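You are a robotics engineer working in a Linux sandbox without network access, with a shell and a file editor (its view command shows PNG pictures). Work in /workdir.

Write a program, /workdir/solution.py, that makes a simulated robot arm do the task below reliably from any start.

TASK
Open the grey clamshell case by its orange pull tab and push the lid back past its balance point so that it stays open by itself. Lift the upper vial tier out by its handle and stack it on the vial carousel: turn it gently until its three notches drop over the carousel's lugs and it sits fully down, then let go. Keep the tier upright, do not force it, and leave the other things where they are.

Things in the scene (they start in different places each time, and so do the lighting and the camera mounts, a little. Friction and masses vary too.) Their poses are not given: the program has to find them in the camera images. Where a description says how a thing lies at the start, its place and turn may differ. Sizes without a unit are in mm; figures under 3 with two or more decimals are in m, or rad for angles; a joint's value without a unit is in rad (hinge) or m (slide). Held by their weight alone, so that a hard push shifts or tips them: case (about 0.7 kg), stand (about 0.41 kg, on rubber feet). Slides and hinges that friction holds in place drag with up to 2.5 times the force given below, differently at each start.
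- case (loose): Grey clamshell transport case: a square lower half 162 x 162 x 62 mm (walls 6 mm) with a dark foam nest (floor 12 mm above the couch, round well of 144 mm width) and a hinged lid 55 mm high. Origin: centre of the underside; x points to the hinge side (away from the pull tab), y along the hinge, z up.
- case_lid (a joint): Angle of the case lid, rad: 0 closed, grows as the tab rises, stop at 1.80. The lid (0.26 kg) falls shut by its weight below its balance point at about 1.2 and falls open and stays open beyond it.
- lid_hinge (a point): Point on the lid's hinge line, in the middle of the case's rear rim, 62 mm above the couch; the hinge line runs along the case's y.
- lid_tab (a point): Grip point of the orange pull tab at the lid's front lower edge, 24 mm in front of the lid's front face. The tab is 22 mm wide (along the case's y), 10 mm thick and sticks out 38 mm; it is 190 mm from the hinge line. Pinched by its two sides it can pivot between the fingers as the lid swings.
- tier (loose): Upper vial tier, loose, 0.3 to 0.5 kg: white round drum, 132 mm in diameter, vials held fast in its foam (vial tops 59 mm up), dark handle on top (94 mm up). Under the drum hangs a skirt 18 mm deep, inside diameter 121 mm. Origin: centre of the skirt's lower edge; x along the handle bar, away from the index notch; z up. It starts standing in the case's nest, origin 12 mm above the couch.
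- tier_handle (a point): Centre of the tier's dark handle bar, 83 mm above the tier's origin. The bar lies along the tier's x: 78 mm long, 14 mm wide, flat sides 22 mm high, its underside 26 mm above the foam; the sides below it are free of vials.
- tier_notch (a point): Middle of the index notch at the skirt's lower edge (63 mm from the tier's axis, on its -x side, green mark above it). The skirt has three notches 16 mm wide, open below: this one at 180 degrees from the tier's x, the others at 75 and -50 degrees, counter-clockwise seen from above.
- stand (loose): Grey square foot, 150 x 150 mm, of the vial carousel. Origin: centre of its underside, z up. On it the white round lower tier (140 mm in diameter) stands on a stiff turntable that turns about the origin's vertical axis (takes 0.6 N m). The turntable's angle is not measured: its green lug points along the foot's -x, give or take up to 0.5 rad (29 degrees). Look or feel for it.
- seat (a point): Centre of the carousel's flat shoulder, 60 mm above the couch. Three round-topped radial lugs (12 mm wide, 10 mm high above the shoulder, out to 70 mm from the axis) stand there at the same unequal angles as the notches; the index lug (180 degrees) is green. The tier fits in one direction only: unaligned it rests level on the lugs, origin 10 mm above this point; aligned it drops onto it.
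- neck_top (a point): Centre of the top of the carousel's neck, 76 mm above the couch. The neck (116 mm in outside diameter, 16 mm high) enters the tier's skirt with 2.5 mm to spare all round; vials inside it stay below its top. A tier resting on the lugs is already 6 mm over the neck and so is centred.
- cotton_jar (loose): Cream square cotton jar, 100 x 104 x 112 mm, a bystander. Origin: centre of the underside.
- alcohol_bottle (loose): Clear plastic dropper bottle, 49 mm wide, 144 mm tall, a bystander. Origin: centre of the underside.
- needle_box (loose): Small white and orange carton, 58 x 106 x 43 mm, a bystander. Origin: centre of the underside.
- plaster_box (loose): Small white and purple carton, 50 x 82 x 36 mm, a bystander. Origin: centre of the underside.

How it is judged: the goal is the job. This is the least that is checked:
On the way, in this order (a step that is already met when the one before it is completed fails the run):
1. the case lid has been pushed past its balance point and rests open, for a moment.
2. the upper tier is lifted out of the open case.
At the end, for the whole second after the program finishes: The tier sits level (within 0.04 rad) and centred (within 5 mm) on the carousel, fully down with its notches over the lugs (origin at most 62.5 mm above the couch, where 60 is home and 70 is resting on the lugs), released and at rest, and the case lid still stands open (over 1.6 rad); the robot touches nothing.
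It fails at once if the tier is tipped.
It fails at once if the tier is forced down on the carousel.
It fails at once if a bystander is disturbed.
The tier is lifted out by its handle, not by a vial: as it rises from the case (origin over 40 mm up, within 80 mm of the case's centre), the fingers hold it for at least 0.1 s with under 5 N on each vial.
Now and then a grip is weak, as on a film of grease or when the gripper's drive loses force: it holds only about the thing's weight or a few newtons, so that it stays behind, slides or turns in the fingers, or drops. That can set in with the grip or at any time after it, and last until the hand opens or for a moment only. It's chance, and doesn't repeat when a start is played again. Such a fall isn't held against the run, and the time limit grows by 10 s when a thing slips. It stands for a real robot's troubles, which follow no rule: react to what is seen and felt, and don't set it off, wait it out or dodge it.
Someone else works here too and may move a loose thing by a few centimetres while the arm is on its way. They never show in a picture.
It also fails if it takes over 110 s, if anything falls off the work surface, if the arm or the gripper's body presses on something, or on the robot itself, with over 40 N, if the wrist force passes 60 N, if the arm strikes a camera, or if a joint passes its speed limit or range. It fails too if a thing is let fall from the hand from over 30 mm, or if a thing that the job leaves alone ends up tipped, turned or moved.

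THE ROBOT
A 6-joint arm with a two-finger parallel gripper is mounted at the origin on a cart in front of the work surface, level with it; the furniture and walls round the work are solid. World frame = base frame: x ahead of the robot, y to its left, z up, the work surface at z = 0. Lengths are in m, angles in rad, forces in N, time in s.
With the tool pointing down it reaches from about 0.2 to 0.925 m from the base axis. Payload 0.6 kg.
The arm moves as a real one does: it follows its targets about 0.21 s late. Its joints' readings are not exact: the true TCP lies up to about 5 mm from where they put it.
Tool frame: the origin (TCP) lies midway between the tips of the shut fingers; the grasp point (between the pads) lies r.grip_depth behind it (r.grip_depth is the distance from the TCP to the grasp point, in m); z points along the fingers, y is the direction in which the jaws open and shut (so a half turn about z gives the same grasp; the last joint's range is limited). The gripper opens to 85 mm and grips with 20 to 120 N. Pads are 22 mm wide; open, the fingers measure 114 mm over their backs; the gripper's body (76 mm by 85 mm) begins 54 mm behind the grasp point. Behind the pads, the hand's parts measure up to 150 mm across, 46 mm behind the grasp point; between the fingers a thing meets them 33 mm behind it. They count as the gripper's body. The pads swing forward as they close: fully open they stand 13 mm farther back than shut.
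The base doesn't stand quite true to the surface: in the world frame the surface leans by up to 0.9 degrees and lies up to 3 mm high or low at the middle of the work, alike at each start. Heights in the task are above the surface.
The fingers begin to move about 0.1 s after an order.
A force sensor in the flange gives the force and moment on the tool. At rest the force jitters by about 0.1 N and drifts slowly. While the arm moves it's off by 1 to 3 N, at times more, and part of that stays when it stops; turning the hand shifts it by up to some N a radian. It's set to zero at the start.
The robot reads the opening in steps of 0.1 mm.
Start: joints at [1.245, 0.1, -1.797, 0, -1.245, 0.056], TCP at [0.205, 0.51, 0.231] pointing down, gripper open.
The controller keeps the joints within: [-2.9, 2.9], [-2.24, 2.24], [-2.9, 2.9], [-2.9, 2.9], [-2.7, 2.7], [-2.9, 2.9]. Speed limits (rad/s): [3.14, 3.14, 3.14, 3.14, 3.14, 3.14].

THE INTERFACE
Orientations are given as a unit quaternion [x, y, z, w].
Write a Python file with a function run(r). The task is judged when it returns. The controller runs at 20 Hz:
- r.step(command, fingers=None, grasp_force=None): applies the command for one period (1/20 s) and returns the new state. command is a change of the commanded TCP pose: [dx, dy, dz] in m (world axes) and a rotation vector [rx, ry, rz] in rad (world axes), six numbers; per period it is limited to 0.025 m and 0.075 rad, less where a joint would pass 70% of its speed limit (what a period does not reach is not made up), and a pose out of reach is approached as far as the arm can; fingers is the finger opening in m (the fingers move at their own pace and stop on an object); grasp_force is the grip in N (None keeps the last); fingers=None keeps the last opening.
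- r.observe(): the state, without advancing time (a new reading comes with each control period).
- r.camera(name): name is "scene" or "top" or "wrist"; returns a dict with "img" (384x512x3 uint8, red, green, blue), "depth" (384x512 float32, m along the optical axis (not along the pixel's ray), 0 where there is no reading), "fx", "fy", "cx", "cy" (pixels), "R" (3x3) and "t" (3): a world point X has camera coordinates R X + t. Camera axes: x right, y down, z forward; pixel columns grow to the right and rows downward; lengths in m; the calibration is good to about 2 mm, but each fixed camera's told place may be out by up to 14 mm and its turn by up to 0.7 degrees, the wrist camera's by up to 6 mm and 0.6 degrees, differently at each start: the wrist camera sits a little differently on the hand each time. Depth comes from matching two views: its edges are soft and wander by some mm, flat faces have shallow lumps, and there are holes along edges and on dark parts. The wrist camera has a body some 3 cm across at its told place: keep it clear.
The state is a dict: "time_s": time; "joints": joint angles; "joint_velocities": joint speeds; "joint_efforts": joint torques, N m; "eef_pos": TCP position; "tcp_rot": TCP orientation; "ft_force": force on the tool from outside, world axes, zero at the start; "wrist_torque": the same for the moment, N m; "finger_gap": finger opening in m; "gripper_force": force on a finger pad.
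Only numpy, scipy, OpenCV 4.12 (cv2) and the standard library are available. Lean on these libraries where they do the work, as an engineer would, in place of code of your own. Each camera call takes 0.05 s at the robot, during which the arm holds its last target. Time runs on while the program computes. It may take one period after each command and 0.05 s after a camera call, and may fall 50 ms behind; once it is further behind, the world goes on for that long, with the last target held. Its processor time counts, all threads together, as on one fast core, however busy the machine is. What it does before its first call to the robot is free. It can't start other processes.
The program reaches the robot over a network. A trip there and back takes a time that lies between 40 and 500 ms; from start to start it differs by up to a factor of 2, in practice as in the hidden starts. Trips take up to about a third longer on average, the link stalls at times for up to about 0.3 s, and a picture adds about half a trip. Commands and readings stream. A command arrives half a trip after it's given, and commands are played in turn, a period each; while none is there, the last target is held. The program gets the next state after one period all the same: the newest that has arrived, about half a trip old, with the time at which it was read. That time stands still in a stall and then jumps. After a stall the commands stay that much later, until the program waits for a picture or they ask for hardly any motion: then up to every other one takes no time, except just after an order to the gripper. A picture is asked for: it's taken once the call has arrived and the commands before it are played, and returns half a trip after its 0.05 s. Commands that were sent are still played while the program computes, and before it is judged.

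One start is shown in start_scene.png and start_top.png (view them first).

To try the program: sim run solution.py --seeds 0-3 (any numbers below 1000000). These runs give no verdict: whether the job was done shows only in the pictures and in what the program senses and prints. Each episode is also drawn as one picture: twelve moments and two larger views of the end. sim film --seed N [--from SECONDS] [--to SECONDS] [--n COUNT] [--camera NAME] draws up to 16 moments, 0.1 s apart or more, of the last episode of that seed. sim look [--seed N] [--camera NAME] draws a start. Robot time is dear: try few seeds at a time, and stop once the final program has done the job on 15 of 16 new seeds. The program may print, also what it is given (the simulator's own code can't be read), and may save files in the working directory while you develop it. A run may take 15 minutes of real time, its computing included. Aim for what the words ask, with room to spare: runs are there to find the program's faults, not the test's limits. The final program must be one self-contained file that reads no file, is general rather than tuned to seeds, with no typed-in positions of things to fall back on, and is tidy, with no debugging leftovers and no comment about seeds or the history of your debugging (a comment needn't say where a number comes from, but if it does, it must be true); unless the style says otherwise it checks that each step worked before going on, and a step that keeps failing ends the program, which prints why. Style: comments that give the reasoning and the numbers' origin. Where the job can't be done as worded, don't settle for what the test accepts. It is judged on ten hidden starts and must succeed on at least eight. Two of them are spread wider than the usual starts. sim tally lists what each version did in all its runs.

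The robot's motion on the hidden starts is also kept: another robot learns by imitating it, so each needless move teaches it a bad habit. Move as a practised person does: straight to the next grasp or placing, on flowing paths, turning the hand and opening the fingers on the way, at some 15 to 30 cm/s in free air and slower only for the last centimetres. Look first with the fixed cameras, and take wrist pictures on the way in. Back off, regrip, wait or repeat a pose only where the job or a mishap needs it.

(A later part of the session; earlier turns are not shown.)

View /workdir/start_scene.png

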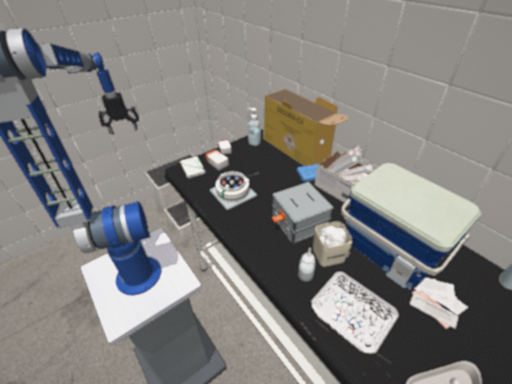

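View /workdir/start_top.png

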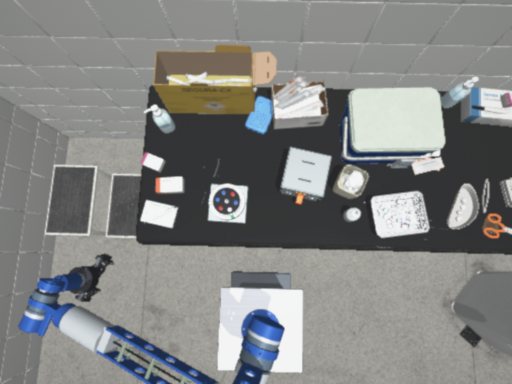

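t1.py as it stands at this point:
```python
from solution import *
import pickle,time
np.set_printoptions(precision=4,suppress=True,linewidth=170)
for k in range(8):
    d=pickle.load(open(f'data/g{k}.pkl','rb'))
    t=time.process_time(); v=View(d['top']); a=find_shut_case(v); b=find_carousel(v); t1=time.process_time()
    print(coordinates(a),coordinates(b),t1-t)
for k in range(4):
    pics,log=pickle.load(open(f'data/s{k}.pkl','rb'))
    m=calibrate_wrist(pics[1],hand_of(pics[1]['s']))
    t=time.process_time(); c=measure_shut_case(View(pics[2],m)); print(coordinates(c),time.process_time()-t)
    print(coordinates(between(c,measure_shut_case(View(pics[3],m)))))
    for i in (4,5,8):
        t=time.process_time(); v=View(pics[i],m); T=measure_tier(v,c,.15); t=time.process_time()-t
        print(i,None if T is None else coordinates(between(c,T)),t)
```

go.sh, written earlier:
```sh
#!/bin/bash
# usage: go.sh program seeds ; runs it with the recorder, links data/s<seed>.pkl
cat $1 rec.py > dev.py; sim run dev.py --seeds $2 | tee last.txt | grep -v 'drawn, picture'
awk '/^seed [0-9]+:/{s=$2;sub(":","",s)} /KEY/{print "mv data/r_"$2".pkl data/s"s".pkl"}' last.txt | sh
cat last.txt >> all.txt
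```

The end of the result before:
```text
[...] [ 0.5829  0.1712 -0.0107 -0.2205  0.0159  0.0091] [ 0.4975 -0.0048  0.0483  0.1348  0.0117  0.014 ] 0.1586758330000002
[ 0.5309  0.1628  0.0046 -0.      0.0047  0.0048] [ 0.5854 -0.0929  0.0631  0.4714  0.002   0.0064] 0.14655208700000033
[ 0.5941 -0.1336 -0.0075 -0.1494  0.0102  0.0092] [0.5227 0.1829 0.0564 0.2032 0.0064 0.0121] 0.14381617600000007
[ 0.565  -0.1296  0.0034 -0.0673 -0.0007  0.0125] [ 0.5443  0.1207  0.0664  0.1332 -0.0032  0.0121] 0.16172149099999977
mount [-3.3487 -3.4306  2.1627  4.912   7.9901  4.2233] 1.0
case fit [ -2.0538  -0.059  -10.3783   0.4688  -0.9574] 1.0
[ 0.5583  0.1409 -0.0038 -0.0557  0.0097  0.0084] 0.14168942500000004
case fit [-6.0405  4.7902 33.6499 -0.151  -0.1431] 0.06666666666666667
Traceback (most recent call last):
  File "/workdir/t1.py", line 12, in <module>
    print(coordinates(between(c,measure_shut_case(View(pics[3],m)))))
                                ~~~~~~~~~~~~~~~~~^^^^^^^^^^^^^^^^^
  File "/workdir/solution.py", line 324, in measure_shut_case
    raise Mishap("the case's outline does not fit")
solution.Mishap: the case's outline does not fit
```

```bash
cd /workdir; sed -i '/pics\[3\]/d' t1.py; python3 t1.py | tail -24; ./go.sh solution.py 0-1
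```

```text
mount [-3.3487 -3.4306  2.1627  4.912   7.9901  4.2233] 1.0
case fit [ -2.0538  -0.059  -10.3783   0.4688  -0.9574] 1.0
[ 0.5583  0.1409 -0.0038 -0.0557  0.0097  0.0084] 0.12574143699999984
4 [ 0.0223  0.0018  0.0114 -0.1047  0.0008  0.0006] 0.049025379999999785
5 [ 0.0224  0.0017  0.0118 -0.1029  0.0014 -0.0004] 0.03249287200000017
8 [ 0.0223  0.0017  0.012  -0.1039  0.0012  0.0005] 0.03211595200000028
mount [ 3.1791 -2.7706  1.6467  4.5981  3.7531  0.2318] 1.0
case fit [-0.8739  0.3618 -4.4619  0.289  -0.8628] 1.0
[ 0.5365 -0.174  -0.0079  0.1862  0.0106  0.0095] 0.09715564600000004
4 [-0.0012 -0.0005  0.0129  0.091  -0.0024 -0.0008] 0.030512592000000005
5 [-0.0014 -0.0002  0.0126  0.0927  0.0017  0.0014] 0.031243531999999963
8 [-0.0011  0.0002  0.0127  0.0947  0.0003  0.0005] 0.031242653000000065
mount [-1.1215 -3.8575 -0.5494 -5.3326 -2.6822  5.6176] 1.0
case fit [-0.3125 -0.8787 -7.5295 -0.1838 -1.5751] 0.9833333333333333
[ 0.5615  0.2    -0.0019 -0.205   0.0073  0.0062] 0.12543337800000032
4 [ 0.0208  0.0008  0.0107 -0.0539  0.0023  0.0006] 0.031692511999999784
5 [ 0.0201  0.0009  0.0112 -0.0509 -0.0011  0.0035] 0.032845803000000284
8 [ 0.02    0.0008  0.0112 -0.0527  0.0006  0.0012] 0.040514685999999855
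mount [-1.3965 -0.3302  3.8161  1.5491  5.3303  3.5462] 1.0
case fit [-2.3357  2.69   27.9597 -0.1323 -1.6189] 1.0
[ 0.5959 -0.0602 -0.005   0.0397  0.0107  0.0096] 0.15612620899999996
4 [ 0.0336 -0.0004  0.0119 -0.0505  0.0016 -0.0001] 0.033070531999999986
5 [ 0.0331 -0.0001  0.0119 -0.0478  0.0017  0.0011] 0.04548768900000022
8 [ 0.0332  0.0001  0.0117 -0.0507  0.0006  0.0005] 0.047849068000000106
seed 0: ran (23.02 s, 0.05 s of it while the program computed)
  peaks (forces smoothed over 0.04 s; joint_speed as a share of its limit): {'wrist_N': 6.8, 'joint_speed': 0.31}
  printed:
    mount [-3.3436 -3.4621  2.1625  4.6681  7.8418  4.0087] 1.0
    case fit [ -1.9198  -0.2327 -12.0276   0.2029  -0.8653] 1.0
    case [ 0.5582  0.1411 -0.0038 -0.0555  0.0101  0.0084] top [ 0.5722  0.1449  0.002  -0.04    0.0104  0.0117]
    tier in case [ 0.0032  0.003   0.0119 -0.1053 -0.0005  0.0018] lid 1.829347278506057
    tier on seat [ 0.0121  0.2856 -0.0481 -0.1772 -0.0013 -0.0014]
    Stacking the tier: the hand has bumped into something
    seat caps 5 z 0.06005839022651614
    held [-0.0005 -0.0001 -0.0611  0.      0.002  -0.0011] seat [ 0.5678 -0.1436  0.0527 -0.0227  0.0095  0.0105] moved [ 0.0131 -0.0012  0.     -0.039  -0.0007 -0.0014]
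    22.7 [-0.3993  1.1672 23.9073  0.4946 -0.9643 -0.0849] [-0.1581  0.4363  0.2779] [-0.2268 -0.2023 -0.0637]
    22.4 [-0.1926  1.1464 23.9917  0.6272 -1.2967 -0.1097] [0.0212 0.0714 0.1994] [-0.2167 -0.2133 -0.0715]
    22.1 [ 0.0755  1.1074 24.0817  0.7672 -1.6552 -0.16  ] [-0.1947  0.2182  0.2484] [-0.2159 -0.202  -0.0735]
    21.8 [ 0.1731  1.096  24.0886  0.8029 -1.7568 -0.1485] [-0.1457  0.0822  0.545 ] [-0.2216 -0.1873 -0.0777]
    21.5 [ 0.2737  1.0826 24.0312  0.8363 -1.7781 -0.1334] [-0.1355  0.2795  0.206 ] [-0.1983 -0.1998 -0.0725]
    21.2 [ 0.2805  1.0431 23.9629  0.7523 -1.6909 -0.0849] [-0.22   -0.0258  0.1284] [-0.2187 -0.1903 -0.0882]
    20.9 [ 0.3153  0.9769 23.8701  0.6814 -1.6846 -0.0953] [-0.0745 -0.2033  0.2145] [-0.2203 -0.2043 -0.0645]
    20.6 [ 0.3493  0.9053 23.71    0.5504 -1.6631 -0.0799] [-0.1693 -0.0981  0.2375] [-0.2048 -0.1799 -0.0721]
    20.3 [ 0.4087  0.8319 23.5243  0.4508 -1.7142 -0.0849] [-0.197  -0.1072  0.1221] [-0.2249 -0.175  -0.0765]
    20.0 [ 0.4993  0.7503 23.3397  0.3461 -1.8267 -0.1146] [-0.1366 -0.2333  0.186 ] [-0.2148 -0.1905 -0.0736]
    19.7 [ 0.6011  0.6738 23.1353  0.2481 -1.9528 -0.1279] [-0.0639 -0.3117  0.3444] [-0.2169 -0.1954 -0.0612]
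    19.4 [ 0.6899  0.6167 22.9575  0.1983 -2.0682 -0.1663] [ 0.4058 -0.101   0.0821] [-0.2286 -0.2173 -0.0853]
    19.1 [ 0.8245  0.5627 22.7111  0.121  -2.2427 -0.1875] [ 0.2914 -0.1079 -0.0379] [-0.2121 -0.2004 -0.0773]
    18.8 [ 0.9134  0.5028 22.5355  0.0557 -2.4064 -0.2268] [0.6604 0.1275 0.3446] [-0.2118 -0.2199 -0.0802]
    18.5 [ 0.9106  0.5026 22.2761  0.0547 -2.4059 -0.2207] [ 0.3945  0.1834 -0.0743] [-0.2159 -0.199  -0.0726]
    18.2 [ 0.7592  0.511  21.7719  0.0322 -2.1385 -0.1927] [ 0.2402  0.2268 -0.0056] [-0.2082 -0.1885 -0.0698]
    17.9 [ 0.6272  0.5359 21.3612  0.0269 -1.9073 -0.1329] [0.3247 0.0905 0.1206] [-0.1947 -0.196  -0.0765]
    17.6 [ 0.5441  0.5471 21.0518  0.0021 -1.7635 -0.1014] [0.4134 0.384  0.2198] [-0.1919 -0.2039 -0.0799]
    17.3 [ 0.451   0.5893 20.6198 -0.0675 -1.6225  0.0315] [0.0182 0.236  0.3192] [-0.1976 -0.2113 -0.0822]
    17.0 [ 0.4338  0.6158 20.3361 -0.0726 -1.5911  0.0631] [0.473  0.0746 0.4175] [-0.2249 -0.1911 -0.0958]
    16.7 [ 0.4021  0.6092 20.0169 -0.0673 -1.5499  0.0524] [ 0.4507 -0.0454  0.1737] [-0.1949 -0.2143 -0.0681]
    16.4 [ 0.3685  0.5943 19.6518 -0.1163 -1.5166  0.0585] [0.4215 0.229  0.2622] [-0.205  -0.1959 -0.0698]
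    16.1 [ 0.3623  0.599  19.3976 -0.1166 -1.4986  0.0623] [ 0.2011 -0.0393  0.2733] [-0.2129 -0.2138 -0.069 ]
    15.8 [ 0.3396  0.6038 19.0846 -0.1062 -1.4621  0.0634] [0.3488 0.1821 0.2545] [-0.2151 -0.2091 -0.0629]
    15.5 [ 0.3311  0.5998 18.7704 -0.0255 -1.4533  0.0666] [0.0655 0.1128 0.2001] [-0.2211 -0.2101 -0.0744]
    15.2 [ 0.318   0.61   18.4075 -0.0385 -1.4298  0.0744] [ 0.2655 -0.1774  0.3668] [-0.2155 -0.2072 -0.0784]
    14.9 [ 0.3142  0.5975 18.1582 -0.0552 -1.4323  0.0689] [-0.0877 -0.1007  0.525 ] [-0.219  -0.1919 -0.0678]
    14.6 [ 0.3213  0.5988 18.0687 -0.0484 -1.4477  0.0576] [-0.2065 -0.2261  0.3505] [-0.2174 -0.2007 -0.0785]
    14.3 [ 0.3033  0.5852 17.5607 -0.0825 -1.4271  0.0536] [ 0.5267 -0.1045  0.2118] [-0.2162 -0.2024 -0.0732]
    14.0 [ 0.3097  0.5766 17.2692 -0.0878 -1.4344  0.0409] [0.1682 0.048  0.4725] [-0.2127 -0.2069 -0.0797]
    13.7 [ 0.3004  0.5718 17.0029 -0.0711 -1.4094  0.04  ] [0.3533 0.0543 0.1864] [-0.2121 -0.2334 -0.0783]
    13.4 [ 0.2882  0.5769 16.7017 -0.0994 -1.392   0.0562] [0.3573 0.1319 0.1728] [-0.2068 -0.1925 -0.0838]
    13.1 [ 0.2826  0.5789 16.3635 -0.0889 -1.3754  0.0557] [0.0555 0.2437 0.0771] [-0.2102 -0.2039 -0.0964]
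    12.8 [ 0.2807  0.563  16.0648 -0.0826 -1.3702  0.0403] [0.3029 0.0807 0.2283] [-0.205  -0.2039 -0.074 ]
    12.5 [ 0.2842  0.5697 15.8405 -0.0837 -1.3746  0.0387] [0.2143 0.0091 0.1619] [-0.2147 -0.1815 -0.0773]
    12.2 [ 0.2964  0.5682 15.6699 -0.0972 -1.4083  0.0389] [0.5196 0.1508 0.0655] [-0.2051 -0.1967 -0.0798]
    11.9 [ 0.2943  0.5645 15.2958 -0.1029 -1.4073  0.0301] [ 0.7478 -0.1317  0.3331] [-0.2332 -0.2087 -0.0864]
    11.6 [ 0.2988  0.5548 14.9563 -0.1254 -1.4306  0.0406] [ 0.2711 -0.2707  0.1028] [-0.2134 -0.205  -0.067 ]
    11.3 [ 0.2929  0.5503 14.7562 -0.1227 -1.4241  0.0309] [ 0.278  -0.2546  0.1947] [-0.225  -0.2023 -0.0817]
    11.0 [ 0.2924  0.5462 14.363  -0.1088 -1.4125  0.0183] [ 0.1837 -0.4084  0.736 ] [-0.2217 -0.2019 -0.0933]
    10.7 [ 0.295   0.5457 14.0632 -0.1384 -1.4217  0.0157] [ 0.5093 -0.1404  0.8141] [-0.2114 -0.2095 -0.0849]
    10.4 [ 0.2775  0.5425 13.7479 -0.1415 -1.3848  0.0195] [0.544  0.2185 0.6339] [-0.2099 -0.2056 -0.0756]
    10.1 [ 0.2726  0.5314 13.5033 -0.1659 -1.3815  0.0186] [ 0.2556 -0.069   0.3891] [-0.2258 -0.205  -0.0512]
    9.8 [ 0.2843  0.5355 13.1551 -0.1577 -1.3954  0.019 ] [ 0.4754 -0.1336  0.4615] [-0.2044 -0.2057 -0.0646]
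    9.5 [ 0.2878  0.5361 12.9044 -0.1392 -1.3936  0.0093] [0.4556 0.0199 0.3844] [-0.222  -0.2021 -0.0648]
    9.2 [ 0.2817  0.5333 12.5502 -0.139  -1.3844  0.0103] [ 0.4912 -0.2781  0.2133] [-0.2342 -0.2025 -0.0758]
    8.9 [ 0.2894  0.5299 12.2551 -0.1713 -1.3927  0.0119] [ 0.673  -0.5447  0.381 ] [-0.2174 -0.2077 -0.0789]
    8.6 [ 0.2738  0.5238 11.9586 -0.1736 -1.3677  0.0059] [ 0.2933 -0.5777  0.0791] [-0.2234 -0.2093 -0.0743]
    8.3 [ 0.2721  0.5172 11.6932 -0.175  -1.3778 -0.0031] [ 0.3164 -0.4778 -0.1411] [-0.2293 -0.2007 -0.0794]
    8.0 [ 0.2718  0.5065 11.4111 -0.1706 -1.3898 -0.0289] [ 0.3398 -0.4877 -0.4132] [-0.2384 -0.2046 -0.0633]
    7.7 [ 0.2574  0.506  11.0383 -0.1995 -1.3453 -0.0073] [ 0.2352 -0.1888 -0.1606] [-0.2388 -0.2061 -0.0697]
    7.4 [ 0.2705  0.5138 10.8118 -0.1911 -1.3752 -0.0026] [ 0.2143 -0.1732 -0.3307] [-0.2201 -0.2122 -0.0722]
    7.1 [ 0.2731  0.5026 10.4487 -0.1619 -1.3805 -0.0135] [ 0.0119 -0.2634 -0.1765] [-0.221  -0.2029 -0.0839]
    6.8 [ 0.2819  0.4957 10.1616 -0.1364 -1.4054 -0.023 ] [-0.2418 -0.2555  0.1269] [-0.2193 -0.1878 -0.0742]
    6.5 [ 0.2708  0.4981  9.899  -0.1129 -1.3838 -0.0241] [ 0.0282 -0.1512  0.1498] [-0.2106 -0.1945 -0.0775]
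    6.2 [ 0.2702  0.4878  9.5537 -0.1548 -1.3788 -0.02  ] [0.1285 0.2219 0.2115] [-0.2153 -0.1883 -0.0684]
    5.9 [ 0.268   0.4824  9.3027 -0.1475 -1.382  -0.0293] [0.1101 0.0863 0.0327] [-0.2133 -0.1897 -0.0708]
    5.6 [ 0.263   0.4858  9.0951 -0.1731 -1.3755 -0.0147] [0.2395 0.1747 0.1996] [-0.2001 -0.1999 -0.0778]
    5.3 [ 0.2635  0.492   8.705  -0.1518 -1.3797 -0.0148] [0.0998 0.0452 0.2582] [-0.2233 -0.2164 -0.0598]
    5.0 [ 0.2759  0.4728  8.3607 -0.1769 -1.3941 -0.0368] [ 0.519  -0.0397  0.4289] [-0.2109 -0.2069 -0.0719]
    4.7 [ 0.2496  0.4646  8.1556 -0.1821 -1.3507 -0.0403] [0.6084 0.1603 0.547 ] [-0.2164 -0.2265 -0.0779]
    4.4 [ 0.2527  0.4654  7.7434 -0.1827 -1.3446 -0.0462] [ 0.3583 -0.1542  0.6326] [-0.2076 -0.2205 -0.0843]
    4.1 [ 0.2629  0.4652  7.4987 -0.1917 -1.3864 -0.0353] [ 0.493  -0.2182  0.0835] [-0.1924 -0.2102 -0.0688]
    3.8 [ 0.2741  0.4612  7.168  -0.1887 -1.3997 -0.0433] [ 0.1548 -0.3725 -0.0161] [-0.2251 -0.2019 -0.0852]
    3.5 [ 0.2665  0.4616  6.9142 -0.1955 -1.3787 -0.0502] [ 0.7265 -0.1401  0.0704] [-0.2261 -0.2131 -0.0853]
    3.2 [ 0.2508  0.4494  6.6497 -0.1883 -1.3514 -0.0623] [ 0.5664 -0.3759  0.4302] [-0.2185 -0.2187 -0.0854]
    2.9 [ 0.255   0.4487  6.297  -0.1966 -1.3627 -0.0543] [0.7422 0.0492 0.4649] [-0.2248 -0.2164 -0.0862]
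    2.6 [ 0.2669  0.4407  5.9592 -0.2062 -1.3834 -0.0754] [ 0.4066 -0.2368  0.3469] [-0.2342 -0.2057 -0.0658]
    2.3 [ 0.2612  0.4297  5.656  -0.2359 -1.3762 -0.0779] [ 0.5421 -0.273   0.5694] [-0.2088 -0.2182 -0.0683]
    2.0 [ 0.2658  0.4393  5.3567 -0.2137 -1.3858 -0.0736] [ 0.462  -0.2355  0.7372] [-0.2239 -0.1999 -0.0838]
    1.7 [ 0.2601  0.4422  5.2112 -0.2038 -1.3788 -0.0751] [ 0.3748 -0.1331  0.7492] [-0.2321 -0.2215 -0.0804]
    1.4 [ 0.2621  0.4834  4.8446 -0.299  -1.385   0.0518] [ 0.2663  0.015  -0.0198] [-0.2167 -0.2105 -0.0734]
    1.1 [ 0.2717  0.4897  4.4596 -0.2701 -1.427   0.0745] [ 0.2054 -0.1407  0.3264] [-0.2163 -0.1869 -0.078 ]
    0.8 [ 0.2589  0.4737  4.1968 -0.2622 -1.3915  0.0698] [0.3251 0.1229 0.4712] [-0.2173 -0.1947 -0.078 ]
    0.5 [ 0.2704  0.4808  3.964  -0.2726 -1.4225  0.0591] [ 0.202  -0.1934  0.3222] [-0.2247 -0.193  -0.0679]
    0.2 [ 0.2771  0.5358  3.546  -0.1825 -1.3937  0.0639] [ 0.0723  0.0085 -0.0012] [-0.2127 -0.2095 -0.0691]
    -0.1 [ 0.2883  0.5544  3.3048 -0.1272 -1.4124  0.0574] [ 0.6871 -0.1402  0.4455] [-0.2404 -0.2139 -0.0712]
    -0.4 [ 0.2889  0.5796  2.9445 -0.071  -1.3903  0.0425] [ 0.7329 -0.45    0.414 ] [-0.2163 -0.222  -0.077 ]
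    -0.7 [ 0.303   0.5925  2.7088 -0.0795 -1.4204  0.0378] [ 0.6311 -0.4524  0.1393] [-0.2447 -0.2094 -0.0676]
    -1.0 [ 0.3006  0.6253  2.347  -0.0331 -1.398   0.0477] [ 0.4354 -0.5028  0.1945] [-0.2298 -0.2201 -0.0552]
    -1.3 [ 0.3018  0.6265  2.0552  0.019  -1.3978  0.0398] [ 0.5356 -0.5794  0.1069] [-0.2259 -0.2232 -0.0726]
    -1.6 [ 0.2904  0.6289  1.7928 -0.0133 -1.3678  0.0408] [ 0.6993 -0.3318  0.3808] [-0.2086 -0.223  -0.0919]
    -1.9 [ 0.3034  0.6339  1.4579  0.0038 -1.3989  0.0238] [ 0.2556 -0.0107  0.3184] [-0.2186 -0.1982 -0.077 ]
    -2.2 [ 0.2893  0.6307  1.147   0.0025 -1.3705  0.0319] [0.1684 0.1741 0.411 ] [-0.21   -0.2099 -0.0622]
    -2.5 [ 0.3041  0.6301  0.849   0.033  -1.3936  0.0237] [ 0.2551 -0.214   0.072 ] [-0.2135 -0.201  -0.0766]
    -2.8 [ 0.2992  0.6262  0.5554  0.0246 -1.3982  0.0099] [ 0.268  -0.0798 -0.0775] [-0.2326 -0.2073 -0.0878]
    -3.1 [ 0.2931  0.6186  0.2479 -0.0056 -1.3784  0.0097] [ 0.2905 -0.0117  0.1462] [-0.2258 -0.209  -0.0641]
    -3.4 [ 0.2958  0.6179 -0.0482  0.0109 -1.3933  0.0113] [0.3005 0.0518 0.06  ] [-0.211  -0.2043 -0.0614]
    -3.7 [ 0.3191  0.6186 -0.281   0.0291 -1.4435  0.003 ] [0.506  0.1061 0.4574] [-0.2176 -0.2282 -0.07  ]
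    -4.0 [ 0.4765  0.6218 -0.3793  0.0735 -1.7304 -0.0639] [0.0654 0.5457 3.151 ] [-0.1502 -0.0909 -0.0716]
    -4.0 [ 0.493   0.632  -0.3901  0.0977 -1.7314 -0.0651] [-0.0409  0.4638  4.1481] [-0.1764 -0.0391 -0.0759]
    -4.0 [ 0.543   0.6284 -0.4072  0.1375 -1.8341 -0.1074] [-0.6705  0.7623  5.4432] [-0.1176  0.0748 -0.0815]
    -4.0 [ 0.642   0.6091 -0.4333  0.1158 -2.014  -0.1274] [-1.6877  0.8295  7.9184] [-0.0415  0.2129 -0.082 ]
    -4.0 [ 0.7112  0.5922 -0.4906  0.111  -2.1498 -0.152 ] [-2.3276  1.1329  9.288 ] [-0.0262  0.3039 -0.0612]
    -4.0 [ 0.9123  0.5874 -0.6441  0.1393 -2.6176 -0.2205] [-2.606   1.6101  9.9246] [ 0.056   0.2842 -0.0922]
    -4.0 [ 1.1303  0.5645 -0.8528  0.1759 -3.1558 -0.3331] [-2.1807  1.4662  9.8352] [ 0.0388  0.2387 -0.072 ]
    -4.0 [ 1.2535  0.5655 -0.9899  0.2007 -3.4294 -0.3846] [-2.3879  1.2141  9.9891] [ 0.035   0.2183 -0.0868]
    -4.0 [ 1.4291  0.5611 -1.213   0.2702 -3.7719 -0.4569] [-1.9161  1.4203 10.1295] [ 0.0486  0.2018 -0.0783]
    -4.0 [ 1.4974  0.5601 -1.3085  0.2695 -3.8963 -0.4653] [-1.9659  1.2029 10.1707] [ 0.0394  0.1756 -0.0809]
    -4.0 [ 1.5749  0.5547 -1.3767  0.2921 -4.0706 -0.5071] [-1.8453  1.4515 10.3514] [ 0.0393  0.1412 -0.0698]
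    -4.0 [ 1.6049  0.5632 -1.4119  0.2999 -4.1073 -0.5033] [-1.7831  1.4825 10.5435] [ 0.0662  0.1705 -0.0796]
    -4.0 [ 1.6011  0.5526 -1.4184  0.2953 -4.1034 -0.5086] [-1.9639  1.253  10.4641] [ 0.0664  0.1797 -0.0776]
    -4.0 [ 1.6022  0.5528 -1.4187  0.309  -4.1102 -0.5152] [-1.6857  1.474  10.5442] [ 0.0389  0.1804 -0.0761]
    -4.0 [ 1.6069  0.5631 -1.4254  0.3314 -4.1137 -0.5158] [-1.8803  1.4898 10.5622] [ 0.0641  0.1798 -0.0757]
    tier on seat [ 0.0003  0.0007 -0.0005 -0.0016 -0.0001 -0.0004]
    Done: the lid stands open and the tier sits on the carousel.
    KEY 020cefbf T 21.6333
seed 1: ran (22.77 s, 0.05 s of it while the program computed)
  peaks (forces smoothed over 0.04 s; joint_speed as a share of its limit): {'wrist_N': 15.47, 'joint_speed': 0.31}
  printed:
    mount [ 3.1796 -2.7796  1.6375  4.7169  3.837   0.1205] 1.0
    case fit [-0.58    0.6787 -1.6214  0.0105 -0.8286] 1.0
    case [ 0.5363 -0.1742 -0.008   0.1852  0.0113  0.0094] top [ 0.5332 -0.1551 -0.0155  0.1971  0.0065  0.0218]
    tier in case [ 0.0019  0.0006  0.0128  0.1004 -0.0011 -0.    ] lid 1.8045867233936972
    tier on seat [-0.0701 -0.3843 -0.0472 -0.0976  0.0047 -0.0118]
    seat caps 5 z 0.06021079425477447
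    held [-0.0006  0.0002 -0.061  -0.0027  0.0033 -0.0012] seat [0.4681 0.2089 0.0568 0.3789 0.0084 0.0104] moved [ 0.0076 -0.0024 -0.0036 -0.0043  0.0059 -0.0122]
    22.7 [-0.0338 -0.0874 23.8408 -0.3032 -1.0819 -0.0645] [ 0.1979 -0.0038  0.1656] [0.003  0.015  0.0023]
    22.4 [ 0.1634 -0.0533 23.8893 -0.554  -1.3784 -0.0329] [ 0.194  -0.3891 -0.0305] [-0.0246  0.0116 -0.0253]
    22.1 [ 0.3083 -0.043  23.9359 -0.7312 -1.6066 -0.0141] [ 0.231   0.0835 -0.0039] [-0.0053  0.015  -0.0261]
    21.8 [ 0.3976  0.0064 23.9335 -0.7275 -1.6908 -0.0062] [-0.0143 -0.268   0.1647] [-0.0037  0.0159 -0.0137]
    21.5 [ 0.4307  0.0369 23.8992 -0.728  -1.6632 -0.0143] [ 0.0535 -0.1909  0.0392] [-0.0053  0.0203 -0.0023]
    21.2 [ 0.4506  0.0973 23.8528 -0.655  -1.624  -0.0079] [ 0.0611 -0.1546 -0.028 ] [-0.0106  0.0076 -0.0079]
    20.9 [ 0.471   0.1263 23.804  -0.5906 -1.6186 -0.0209] [ 0.1813 -0.106  -0.2873] [-0.0068  0.0145 -0.0026]
    20.6 [ 0.5578  0.2101 23.6373 -0.4558 -1.6715 -0.0163] [ 0.1877 -0.204  -0.192 ] [-0.0084  0.0164 -0.0246]
    20.3 [ 0.6602  0.2885 23.4771 -0.3426 -1.7965  0.0117] [ 0.2369 -0.4384 -0.1016] [-0.0006  0.0157 -0.0199]
    20.0 [ 0.7673  0.328  23.3294 -0.2522 -1.9378 -0.0079] [ 0.3043 -0.2924  0.0816] [-0.0066  0.0132 -0.003 ]
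    19.7 [ 0.8919  0.3967 23.1425 -0.176  -2.0823  0.0233] [ 0.2174 -0.3503 -0.0016] [-0.0256  0.0093 -0.0215]
    19.4 [ 1.0289  0.4361 22.9418 -0.1095 -2.266   0.038 ] [ 0.2643 -0.0992 -0.0895] [-0.008   0.0212 -0.0161]
    19.1 [ 1.0841  0.4483 22.8828 -0.0775 -2.3401  0.0233] [ 0.1051 -0.0739 -0.1616] [-0.0068  0.0334 -0.0045]
    18.8 [ 1.175   0.5009 22.4356 -0.0173 -2.484   0.0459] [ 0.0976 -0.2147 -0.1303] [-0.0009  0.0183 -0.0054]
    18.5 [ 1.0358  0.4973 22.0081  0.0121 -2.2326  0.0114] [-0.0546 -0.0895  0.0177] [-0.0025  0.0063 -0.005 ]
    18.2 [ 0.8729  0.4946 21.6     0.0265 -1.9336 -0.0064] [ 0.0697 -0.148  -0.1546] [-0.0097  0.0218 -0.0116]
    17.9 [ 0.7671  0.4971 21.2267  0.0432 -1.7619 -0.0183] [ 0.1852  0.2227 -0.4977] [-0.0187  0.012  -0.0151]
    17.6 [ 0.6921  0.4792 20.9063  0.0485 -1.6514 -0.0514] [ 0.0344  0.4007 -0.3146] [-0.0129  0.0155 -0.0004]
    17.3 [ 0.624   0.5134 20.6031 -0.0172 -1.5318  0.0407] [-0.074   0.0153 -0.1149] [-0.0126  0.0333 -0.0057]
    17.0 [ 0.6193  0.5285 20.3725 -0.0168 -1.5398  0.0851] [ 0.0618  0.4186 -0.0815] [-0.0145  0.0077 -0.0197]
    16.7 [ 0.5932  0.5247 20.0267 -0.0199 -1.4914  0.0666] [-0.0436  0.091   0.0387] [-0.0258  0.012  -0.0196]
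    16.4 [ 0.59    0.5253 19.7362 -0.0279 -1.5072  0.0732] [-0.2643  0.1679  0.2777] [-0.0001  0.0049 -0.0271]
    16.1 [ 0.5693  0.5088 19.4852 -0.0537 -1.478   0.0601] [-0.33    0.0117 -0.0233] [-0.0087  0.0225 -0.0098]
    15.8 [ 0.5428  0.5127 19.123  -0.0363 -1.4371  0.0614] [-0.1669 -0.0293  0.1024] [-0.0159  0.0216 -0.0112]
    15.5 [ 0.5405  0.5101 18.8159 -0.0452 -1.4218  0.0596] [-0.1597  0.0217  0.2654] [-0.0188  0.0012 -0.0166]
    15.2 [ 0.5244  0.4999 18.5102 -0.0727 -1.3927  0.0536] [-0.3078  0.1657  0.3291] [-0.0234  0.0026 -0.011 ]
    14.9 [ 0.5187  0.5006 18.3531 -0.0702 -1.3781  0.0503] [-0.0653  0.093   0.1114] [-0.0213  0.0078 -0.0095]
    14.6 [ 0.5214  0.4937 17.9029 -0.0446 -1.3835  0.028 ] [0.2596 0.3016 0.3269] [-0.0111  0.0125 -0.0152]
    14.3 [ 0.5209  0.5004 17.6585 -0.0421 -1.3951  0.0313] [-0.0289 -0.0492  0.2311] [-0.0127  0.025  -0.0008]
    14.0 [ 0.5131  0.4986 17.3476 -0.0629 -1.3661  0.0421] [0.1665 0.1434 0.1556] [-0.0105  0.0157 -0.0055]
    13.7 [ 0.5185  0.4836 17.0026 -0.0868 -1.3896  0.0332] [-0.0563  0.0767  0.0969] [0.0048 0.0109 0.0039]
    13.4 [ 0.5159  0.4784 16.7064 -0.0728 -1.3937  0.0104] [ 0.0405  0.1545 -0.0706] [-0.0175  0.0122 -0.0102]
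    13.1 [ 0.5078  0.4901 16.4005 -0.0462 -1.3775  0.0108] [0.3212 0.2603 0.209 ] [-0.022   0.0021 -0.0136]
    12.8 [ 0.5111  0.4795 16.1044 -0.0981 -1.3722  0.0148] [0.114  0.2816 0.3448] [-0.0247  0.0098 -0.0077]
    12.5 [ 0.5004  0.4843 15.8331 -0.0624 -1.3419  0.008 ] [0.029  0.148  0.2993] [-0.0169 -0.0079 -0.0041]
    12.2 [ 0.5156  0.4805 15.4973 -0.065  -1.3798 -0.0033] [-0.1444  0.3882  0.4219] [-0.0092  0.0113 -0.0016]
    11.9 [ 0.5021  0.4832 15.1937 -0.0642 -1.3627 -0.0008] [0.2203 0.0225 0.2443] [ 0.0034  0.0075 -0.0076]
    11.6 [ 0.5119  0.476  14.9577 -0.0674 -1.3903 -0.0056] [-0.2289  0.1707  0.4329] [0.0007 0.0221 0.0031]
    11.3 [ 0.5138  0.4784 14.6077 -0.0663 -1.3911 -0.0043] [0.0013 0.1633 0.1683] [-0.0052  0.0088 -0.0036]
    11.0 [ 0.505   0.4701 14.2927 -0.0752 -1.3745 -0.018 ] [0.1524 0.2189 0.2043] [ 0.0044  0.0013 -0.0304]
    10.7 [ 0.5262  0.4647 14.0175 -0.0735 -1.4103 -0.0241] [0.0557 0.0728 0.215 ] [-0.0192  0.0204 -0.0086]
    10.4 [ 0.5116  0.4764 13.7062 -0.0613 -1.3821 -0.0161] [-0.0927  0.1279  0.3377] [-0.0074  0.0028 -0.0231]
    10.1 [ 0.5084  0.4672 13.4024 -0.0986 -1.3709 -0.01  ] [ 0.1774 -0.0909  0.0473] [-0.0119 -0.01   -0.0117]
    9.8 [ 0.5035  0.5124 13.0914 -0.1756 -1.3551  0.0977] [0.0257 0.485  0.4363] [-0.0204 -0.0131 -0.019 ]
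    9.5 [ 0.5083  0.5208 12.806  -0.1694 -1.3719  0.1063] [0.2523 0.5178 0.1607] [-0.0031  0.0155  0.0066]
    9.2 [ 0.5023  0.5156 12.6015 -0.165  -1.3769  0.1053] [-0.049   0.7353  0.2547] [-0.0087  0.0002 -0.0186]
    8.9 [ 0.5072  0.5241 12.3567 -0.1444 -1.3752  0.1053] [0.2295 0.4177 0.1769] [-0.014   0.0105 -0.    ]
    8.6 [ 0.5082  0.5208 11.9065 -0.1451 -1.3842  0.0974] [ 0.082   0.2837 -0.022 ] [-0.0122  0.0042 -0.0022]
    8.3 [ 0.4996  0.5054 11.5981 -0.1524 -1.3605  0.0819] [ 0.2153  0.1752 -0.1111] [ 0.0075  0.0166 -0.0203]
    8.0 [ 0.5136  0.5089 11.2972 -0.1655 -1.3813  0.0952] [ 0.2393  0.182  -0.067 ] [-0.0158  0.0127  0.0029]
    7.7 [ 0.5002  0.5119 10.9999 -0.1533 -1.3658  0.0804] [0.331 0.43  0.342] [-0.0125  0.0126  0.0004]
    7.4 [ 0.503   0.4993 10.6968 -0.1082 -1.3651  0.0751] [0.538  0.1571 0.3661] [-0.0073  0.003  -0.01  ]
    7.1 [ 0.4975  0.5071 10.3946 -0.085  -1.3535  0.074 ] [0.1079 0.3182 0.1645] [-0.0005  0.0169 -0.0154]
    6.8 [ 0.5049  0.5133 10.1542 -0.0718 -1.3731  0.0749] [0.1781 0.4765 0.1229] [-0.0136  0.0177 -0.0027]
    6.5 [ 0.5001  0.5042  9.9499 -0.0699 -1.3579  0.0699] [0.1329 0.1455 0.128 ] [ 0.0012  0.0095 -0.008 ]
    6.2 [ 0.5014  0.4986  9.4977 -0.0903 -1.3589  0.0555] [0.2856 0.8385 0.1796] [-0.0129  0.0078 -0.0117]
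    5.9 [ 0.507   0.4935  9.197   0.0036 -1.376   0.0402] [0.1793 0.5252 0.2497] [ 0.0011  0.0157 -0.0016]
    5.6 [ 0.507   0.5003  8.8947 -0.001  -1.3668  0.0523] [0.3196 0.6708 0.1718] [ 0.0018  0.0118 -0.0071]
    5.3 [ 0.5112  0.4993  8.604  -0.0116 -1.3791  0.0509] [0.3522 0.319  0.3488] [-0.0039  0.0082  0.0018]
    5.0 [ 0.5119  0.4859  8.3523 -0.0103 -1.3865  0.0377] [0.6406 0.6297 0.3152] [0.0098 0.0031 0.0004]
    4.7 [ 0.5096  0.492   8.0484 -0.0058 -1.3692  0.0473] [0.4329 0.6208 0.2902] [-0.0157  0.0073 -0.0052]
    4.4 [ 0.5205  0.4921  7.7071 -0.0154 -1.3898  0.0325] [0.2697 0.4957 0.196 ] [-0.0187  0.0313  0.004 ]
    4.1 [ 0.5072  0.4908  7.4491 -0.0235 -1.3734  0.0343] [0.2538 0.6216 0.4313] [-0.0122  0.0097  0.002 ]
    3.8 [ 0.5022  0.4888  7.0982  0.0034 -1.365   0.0251] [0.3231 0.1855 0.4065] [-0.0084  0.0181 -0.0063]
    3.5 [ 0.506   0.4898  6.8435 -0.0166 -1.3655  0.029 ] [0.1942 0.1466 0.4725] [-0.0091  0.0121 -0.0072]
    3.2 [ 0.5013  0.4724  6.5056  0.0319 -1.3682  0.0082] [ 0.1442 -0.0647  0.5439] [-0.0131  0.0002 -0.0104]
    2.9 [ 0.505   0.4882  6.2012  0.0488 -1.3621  0.0218] [0.5743 0.012  0.4281] [-0.0252  0.0264 -0.0223]
    2.6 [ 0.4996  0.4708  5.9024  0.0357 -1.3553  0.0056] [ 0.2639 -0.0614  0.5787] [-0.032   0.0258 -0.0106]
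    2.3 [ 0.4809  0.4654  5.6087  0.0357 -1.3152 -0.0083] [ 0.2907 -0.1772  0.8338] [-0.054   0.0248 -0.0249]
    2.0 [ 0.4781  0.4593  5.3084  0.0435 -1.304  -0.02  ] [-0.0352  0.0069  0.7247] [-0.0582  0.0256 -0.0225]
    1.7 [ 0.4603  0.4577  5.0069 -0.0059 -1.2643 -0.0233] [-0.0357 -0.2393  0.8002] [-0.0807  0.0305 -0.0331]
    1.4 [ 0.4424  0.4492  4.7019  0.0151 -1.2236 -0.0279] [-0.1233  0.0043  0.8792] [-0.0888  0.0167 -0.0218]
    1.1 [ 0.4238  0.4403  4.3986  0.0255 -1.2002 -0.0469] [ 0.0198 -0.0843  0.3997] [-0.1006  0.0562 -0.0344]
    0.8 [ 0.4207  0.4352  4.1445  0.001  -1.177  -0.0507] [0.3273 0.0429 0.4625] [-0.1016  0.0353 -0.0244]
    0.5 [ 0.4366  0.4268  3.8485 -0.0145 -1.2122 -0.0388] [ 0.2091 -0.4305  0.418 ] [-0.1041  0.0459 -0.0357]
    0.2 [ 0.4237  0.4131  3.4866 -0.0486 -1.1885 -0.0596] [ 0.1124 -0.5241  0.5213] [-0.1233  0.0402 -0.0478]
    -0.1 [ 0.4252  0.4175  3.2822 -0.0267 -1.1966 -0.0567] [ 0.22   -0.5962  0.5354] [-0.0918  0.057  -0.0271]
    -0.4 [ 0.4365  0.4073  2.9378 -0.0688 -1.2153 -0.0528] [ 0.066  -0.4822  0.4157] [-0.1127  0.0276 -0.0434]
    -0.7 [ 0.4523  0.4068  2.5907 -0.0467 -1.2413 -0.0602] [ 0.0015 -0.4855  0.5883] [-0.1143  0.0486 -0.037 ]
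    -1.0 [ 0.4625  0.4108  2.2934 -0.0629 -1.2693 -0.0602] [ 0.2709 -0.4408  0.6657] [-0.1234  0.0485 -0.0464]
    -1.3 [ 0.466   0.4012  2.0464 -0.0717 -1.2744 -0.0583] [ 0.2096 -0.5886  0.5308] [-0.1147  0.0465 -0.042 ]
    -1.6 [ 0.478   0.3913  1.6975 -0.0721 -1.3045 -0.0827] [-0.0425 -0.6205  0.8003] [-0.129   0.0548 -0.0454]
    -1.9 [ 0.4799  0.3823  1.3939 -0.1023 -1.3043 -0.0886] [ 0.2047 -0.8959  0.4512] [-0.1357  0.0556 -0.0494]
    -2.2 [ 0.4805  0.4012  1.1061 -0.0567 -1.3123 -0.0846] [-0.2222 -0.9174  0.2502] [-0.1287  0.0407 -0.0477]
    -2.5 [ 0.4824  0.4245  0.8021 -0.0047 -1.3232 -0.084 ] [-0.0877 -0.7146  0.7759] [-0.1417  0.0485 -0.0525]
    -2.8 [ 0.5773  0.4231  0.6434  0.0043 -1.4969 -0.0991] [ 0.4104 -0.9984  2.3905] [-0.2107  0.1037 -0.0533]
    -3.1 [ 0.658   0.424   0.5832  0.0164 -1.5726 -0.1078] [-0.1161 -1.412   4.8455] [-0.2712  0.2241 -0.0324]
    -3.1 [ 0.6768  0.4373  0.5733  0.0298 -1.5942 -0.1004] [-0.5357 -1.4801  5.5915] [-0.3052  0.2839 -0.0314]
    -3.1 [ 0.7473  0.4254  0.5464  0.0049 -1.7143 -0.1013] [-1.4744 -2.1687  8.1026] [-0.4021  0.4706 -0.0485]
    -3.1 [ 0.818   0.4247  0.5205  0.0118 -1.8101 -0.1103] [-2.3775 -2.4296 10.9107] [-0.487   0.6998 -0.042 ]
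    -3.1 [ 0.863   0.4211  0.4958 -0.0031 -1.8666 -0.113 ] [-3.2571 -2.961  12.9034] [-0.5452  0.8175 -0.0335]
    -3.1 [ 0.8814  0.4345  0.4723  0.0208 -1.8668 -0.1032] [-3.6978 -3.1866 14.4602] [-0.5845  0.9177 -0.0493]
    -3.1 [ 0.9426  0.441   0.4653  0.0156 -1.9666 -0.0949] [-4.2305 -3.2694 16.0812] [-0.6438  1.0639 -0.0369]
    -3.1 [ 0.9616  0.4341  0.4338  0.0312 -1.9683 -0.1091] [-4.9649 -3.7679 17.3485] [-0.6846  1.1473 -0.0311]
    -3.1 [ 0.9794  0.4361  0.4341  0.006  -2.0253 -0.1093] [-5.4079 -3.6498 18.1263] [-0.6986  1.1939 -0.0398]
    -3.1 [ 0.9876  0.4353  0.4202  0.0402 -2.0371 -0.1149] [-5.5935 -3.6829 18.1502] [-0.7195  1.2522 -0.0242]
    -3.1 [ 1.013   0.4383  0.4289  0.022  -2.0987 -0.095 ] [-5.5502 -3.9558 18.161 ] [-0.749   1.2809 -0.0374]
    -3.1 [ 1.0326  0.441   0.4412  0.0099 -2.1456 -0.0846] [-5.7119 -3.9603 18.4869] [-0.7261  1.2947 -0.0268]
    -3.1 [ 1.0099  0.4428  0.4209  0.0555 -2.0979 -0.1155] [-5.5667 -3.8683 18.5741] [-0.7501  1.3214 -0.0383]
    -3.1 [ 1.012   0.4345  0.4227  0.0225 -2.1105 -0.1075] [-5.7375 -3.9693 18.2004] [-0.7595  1.2934 -0.0499]
    -3.1 [ 1.0213  0.4321  0.429  -0.0033 -2.1369 -0.0953] [-5.8442 -4.0985 18.5236] [-0.743   1.3044 -0.0262]
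    tier on seat [ 0.0003  0.0003  0.0004 -0.0015  0.0019  0.0014]
    Done: the lid stands open and the tier sits on the carousel.
    KEY 0223dfd3 T 21.3833
2 run
```

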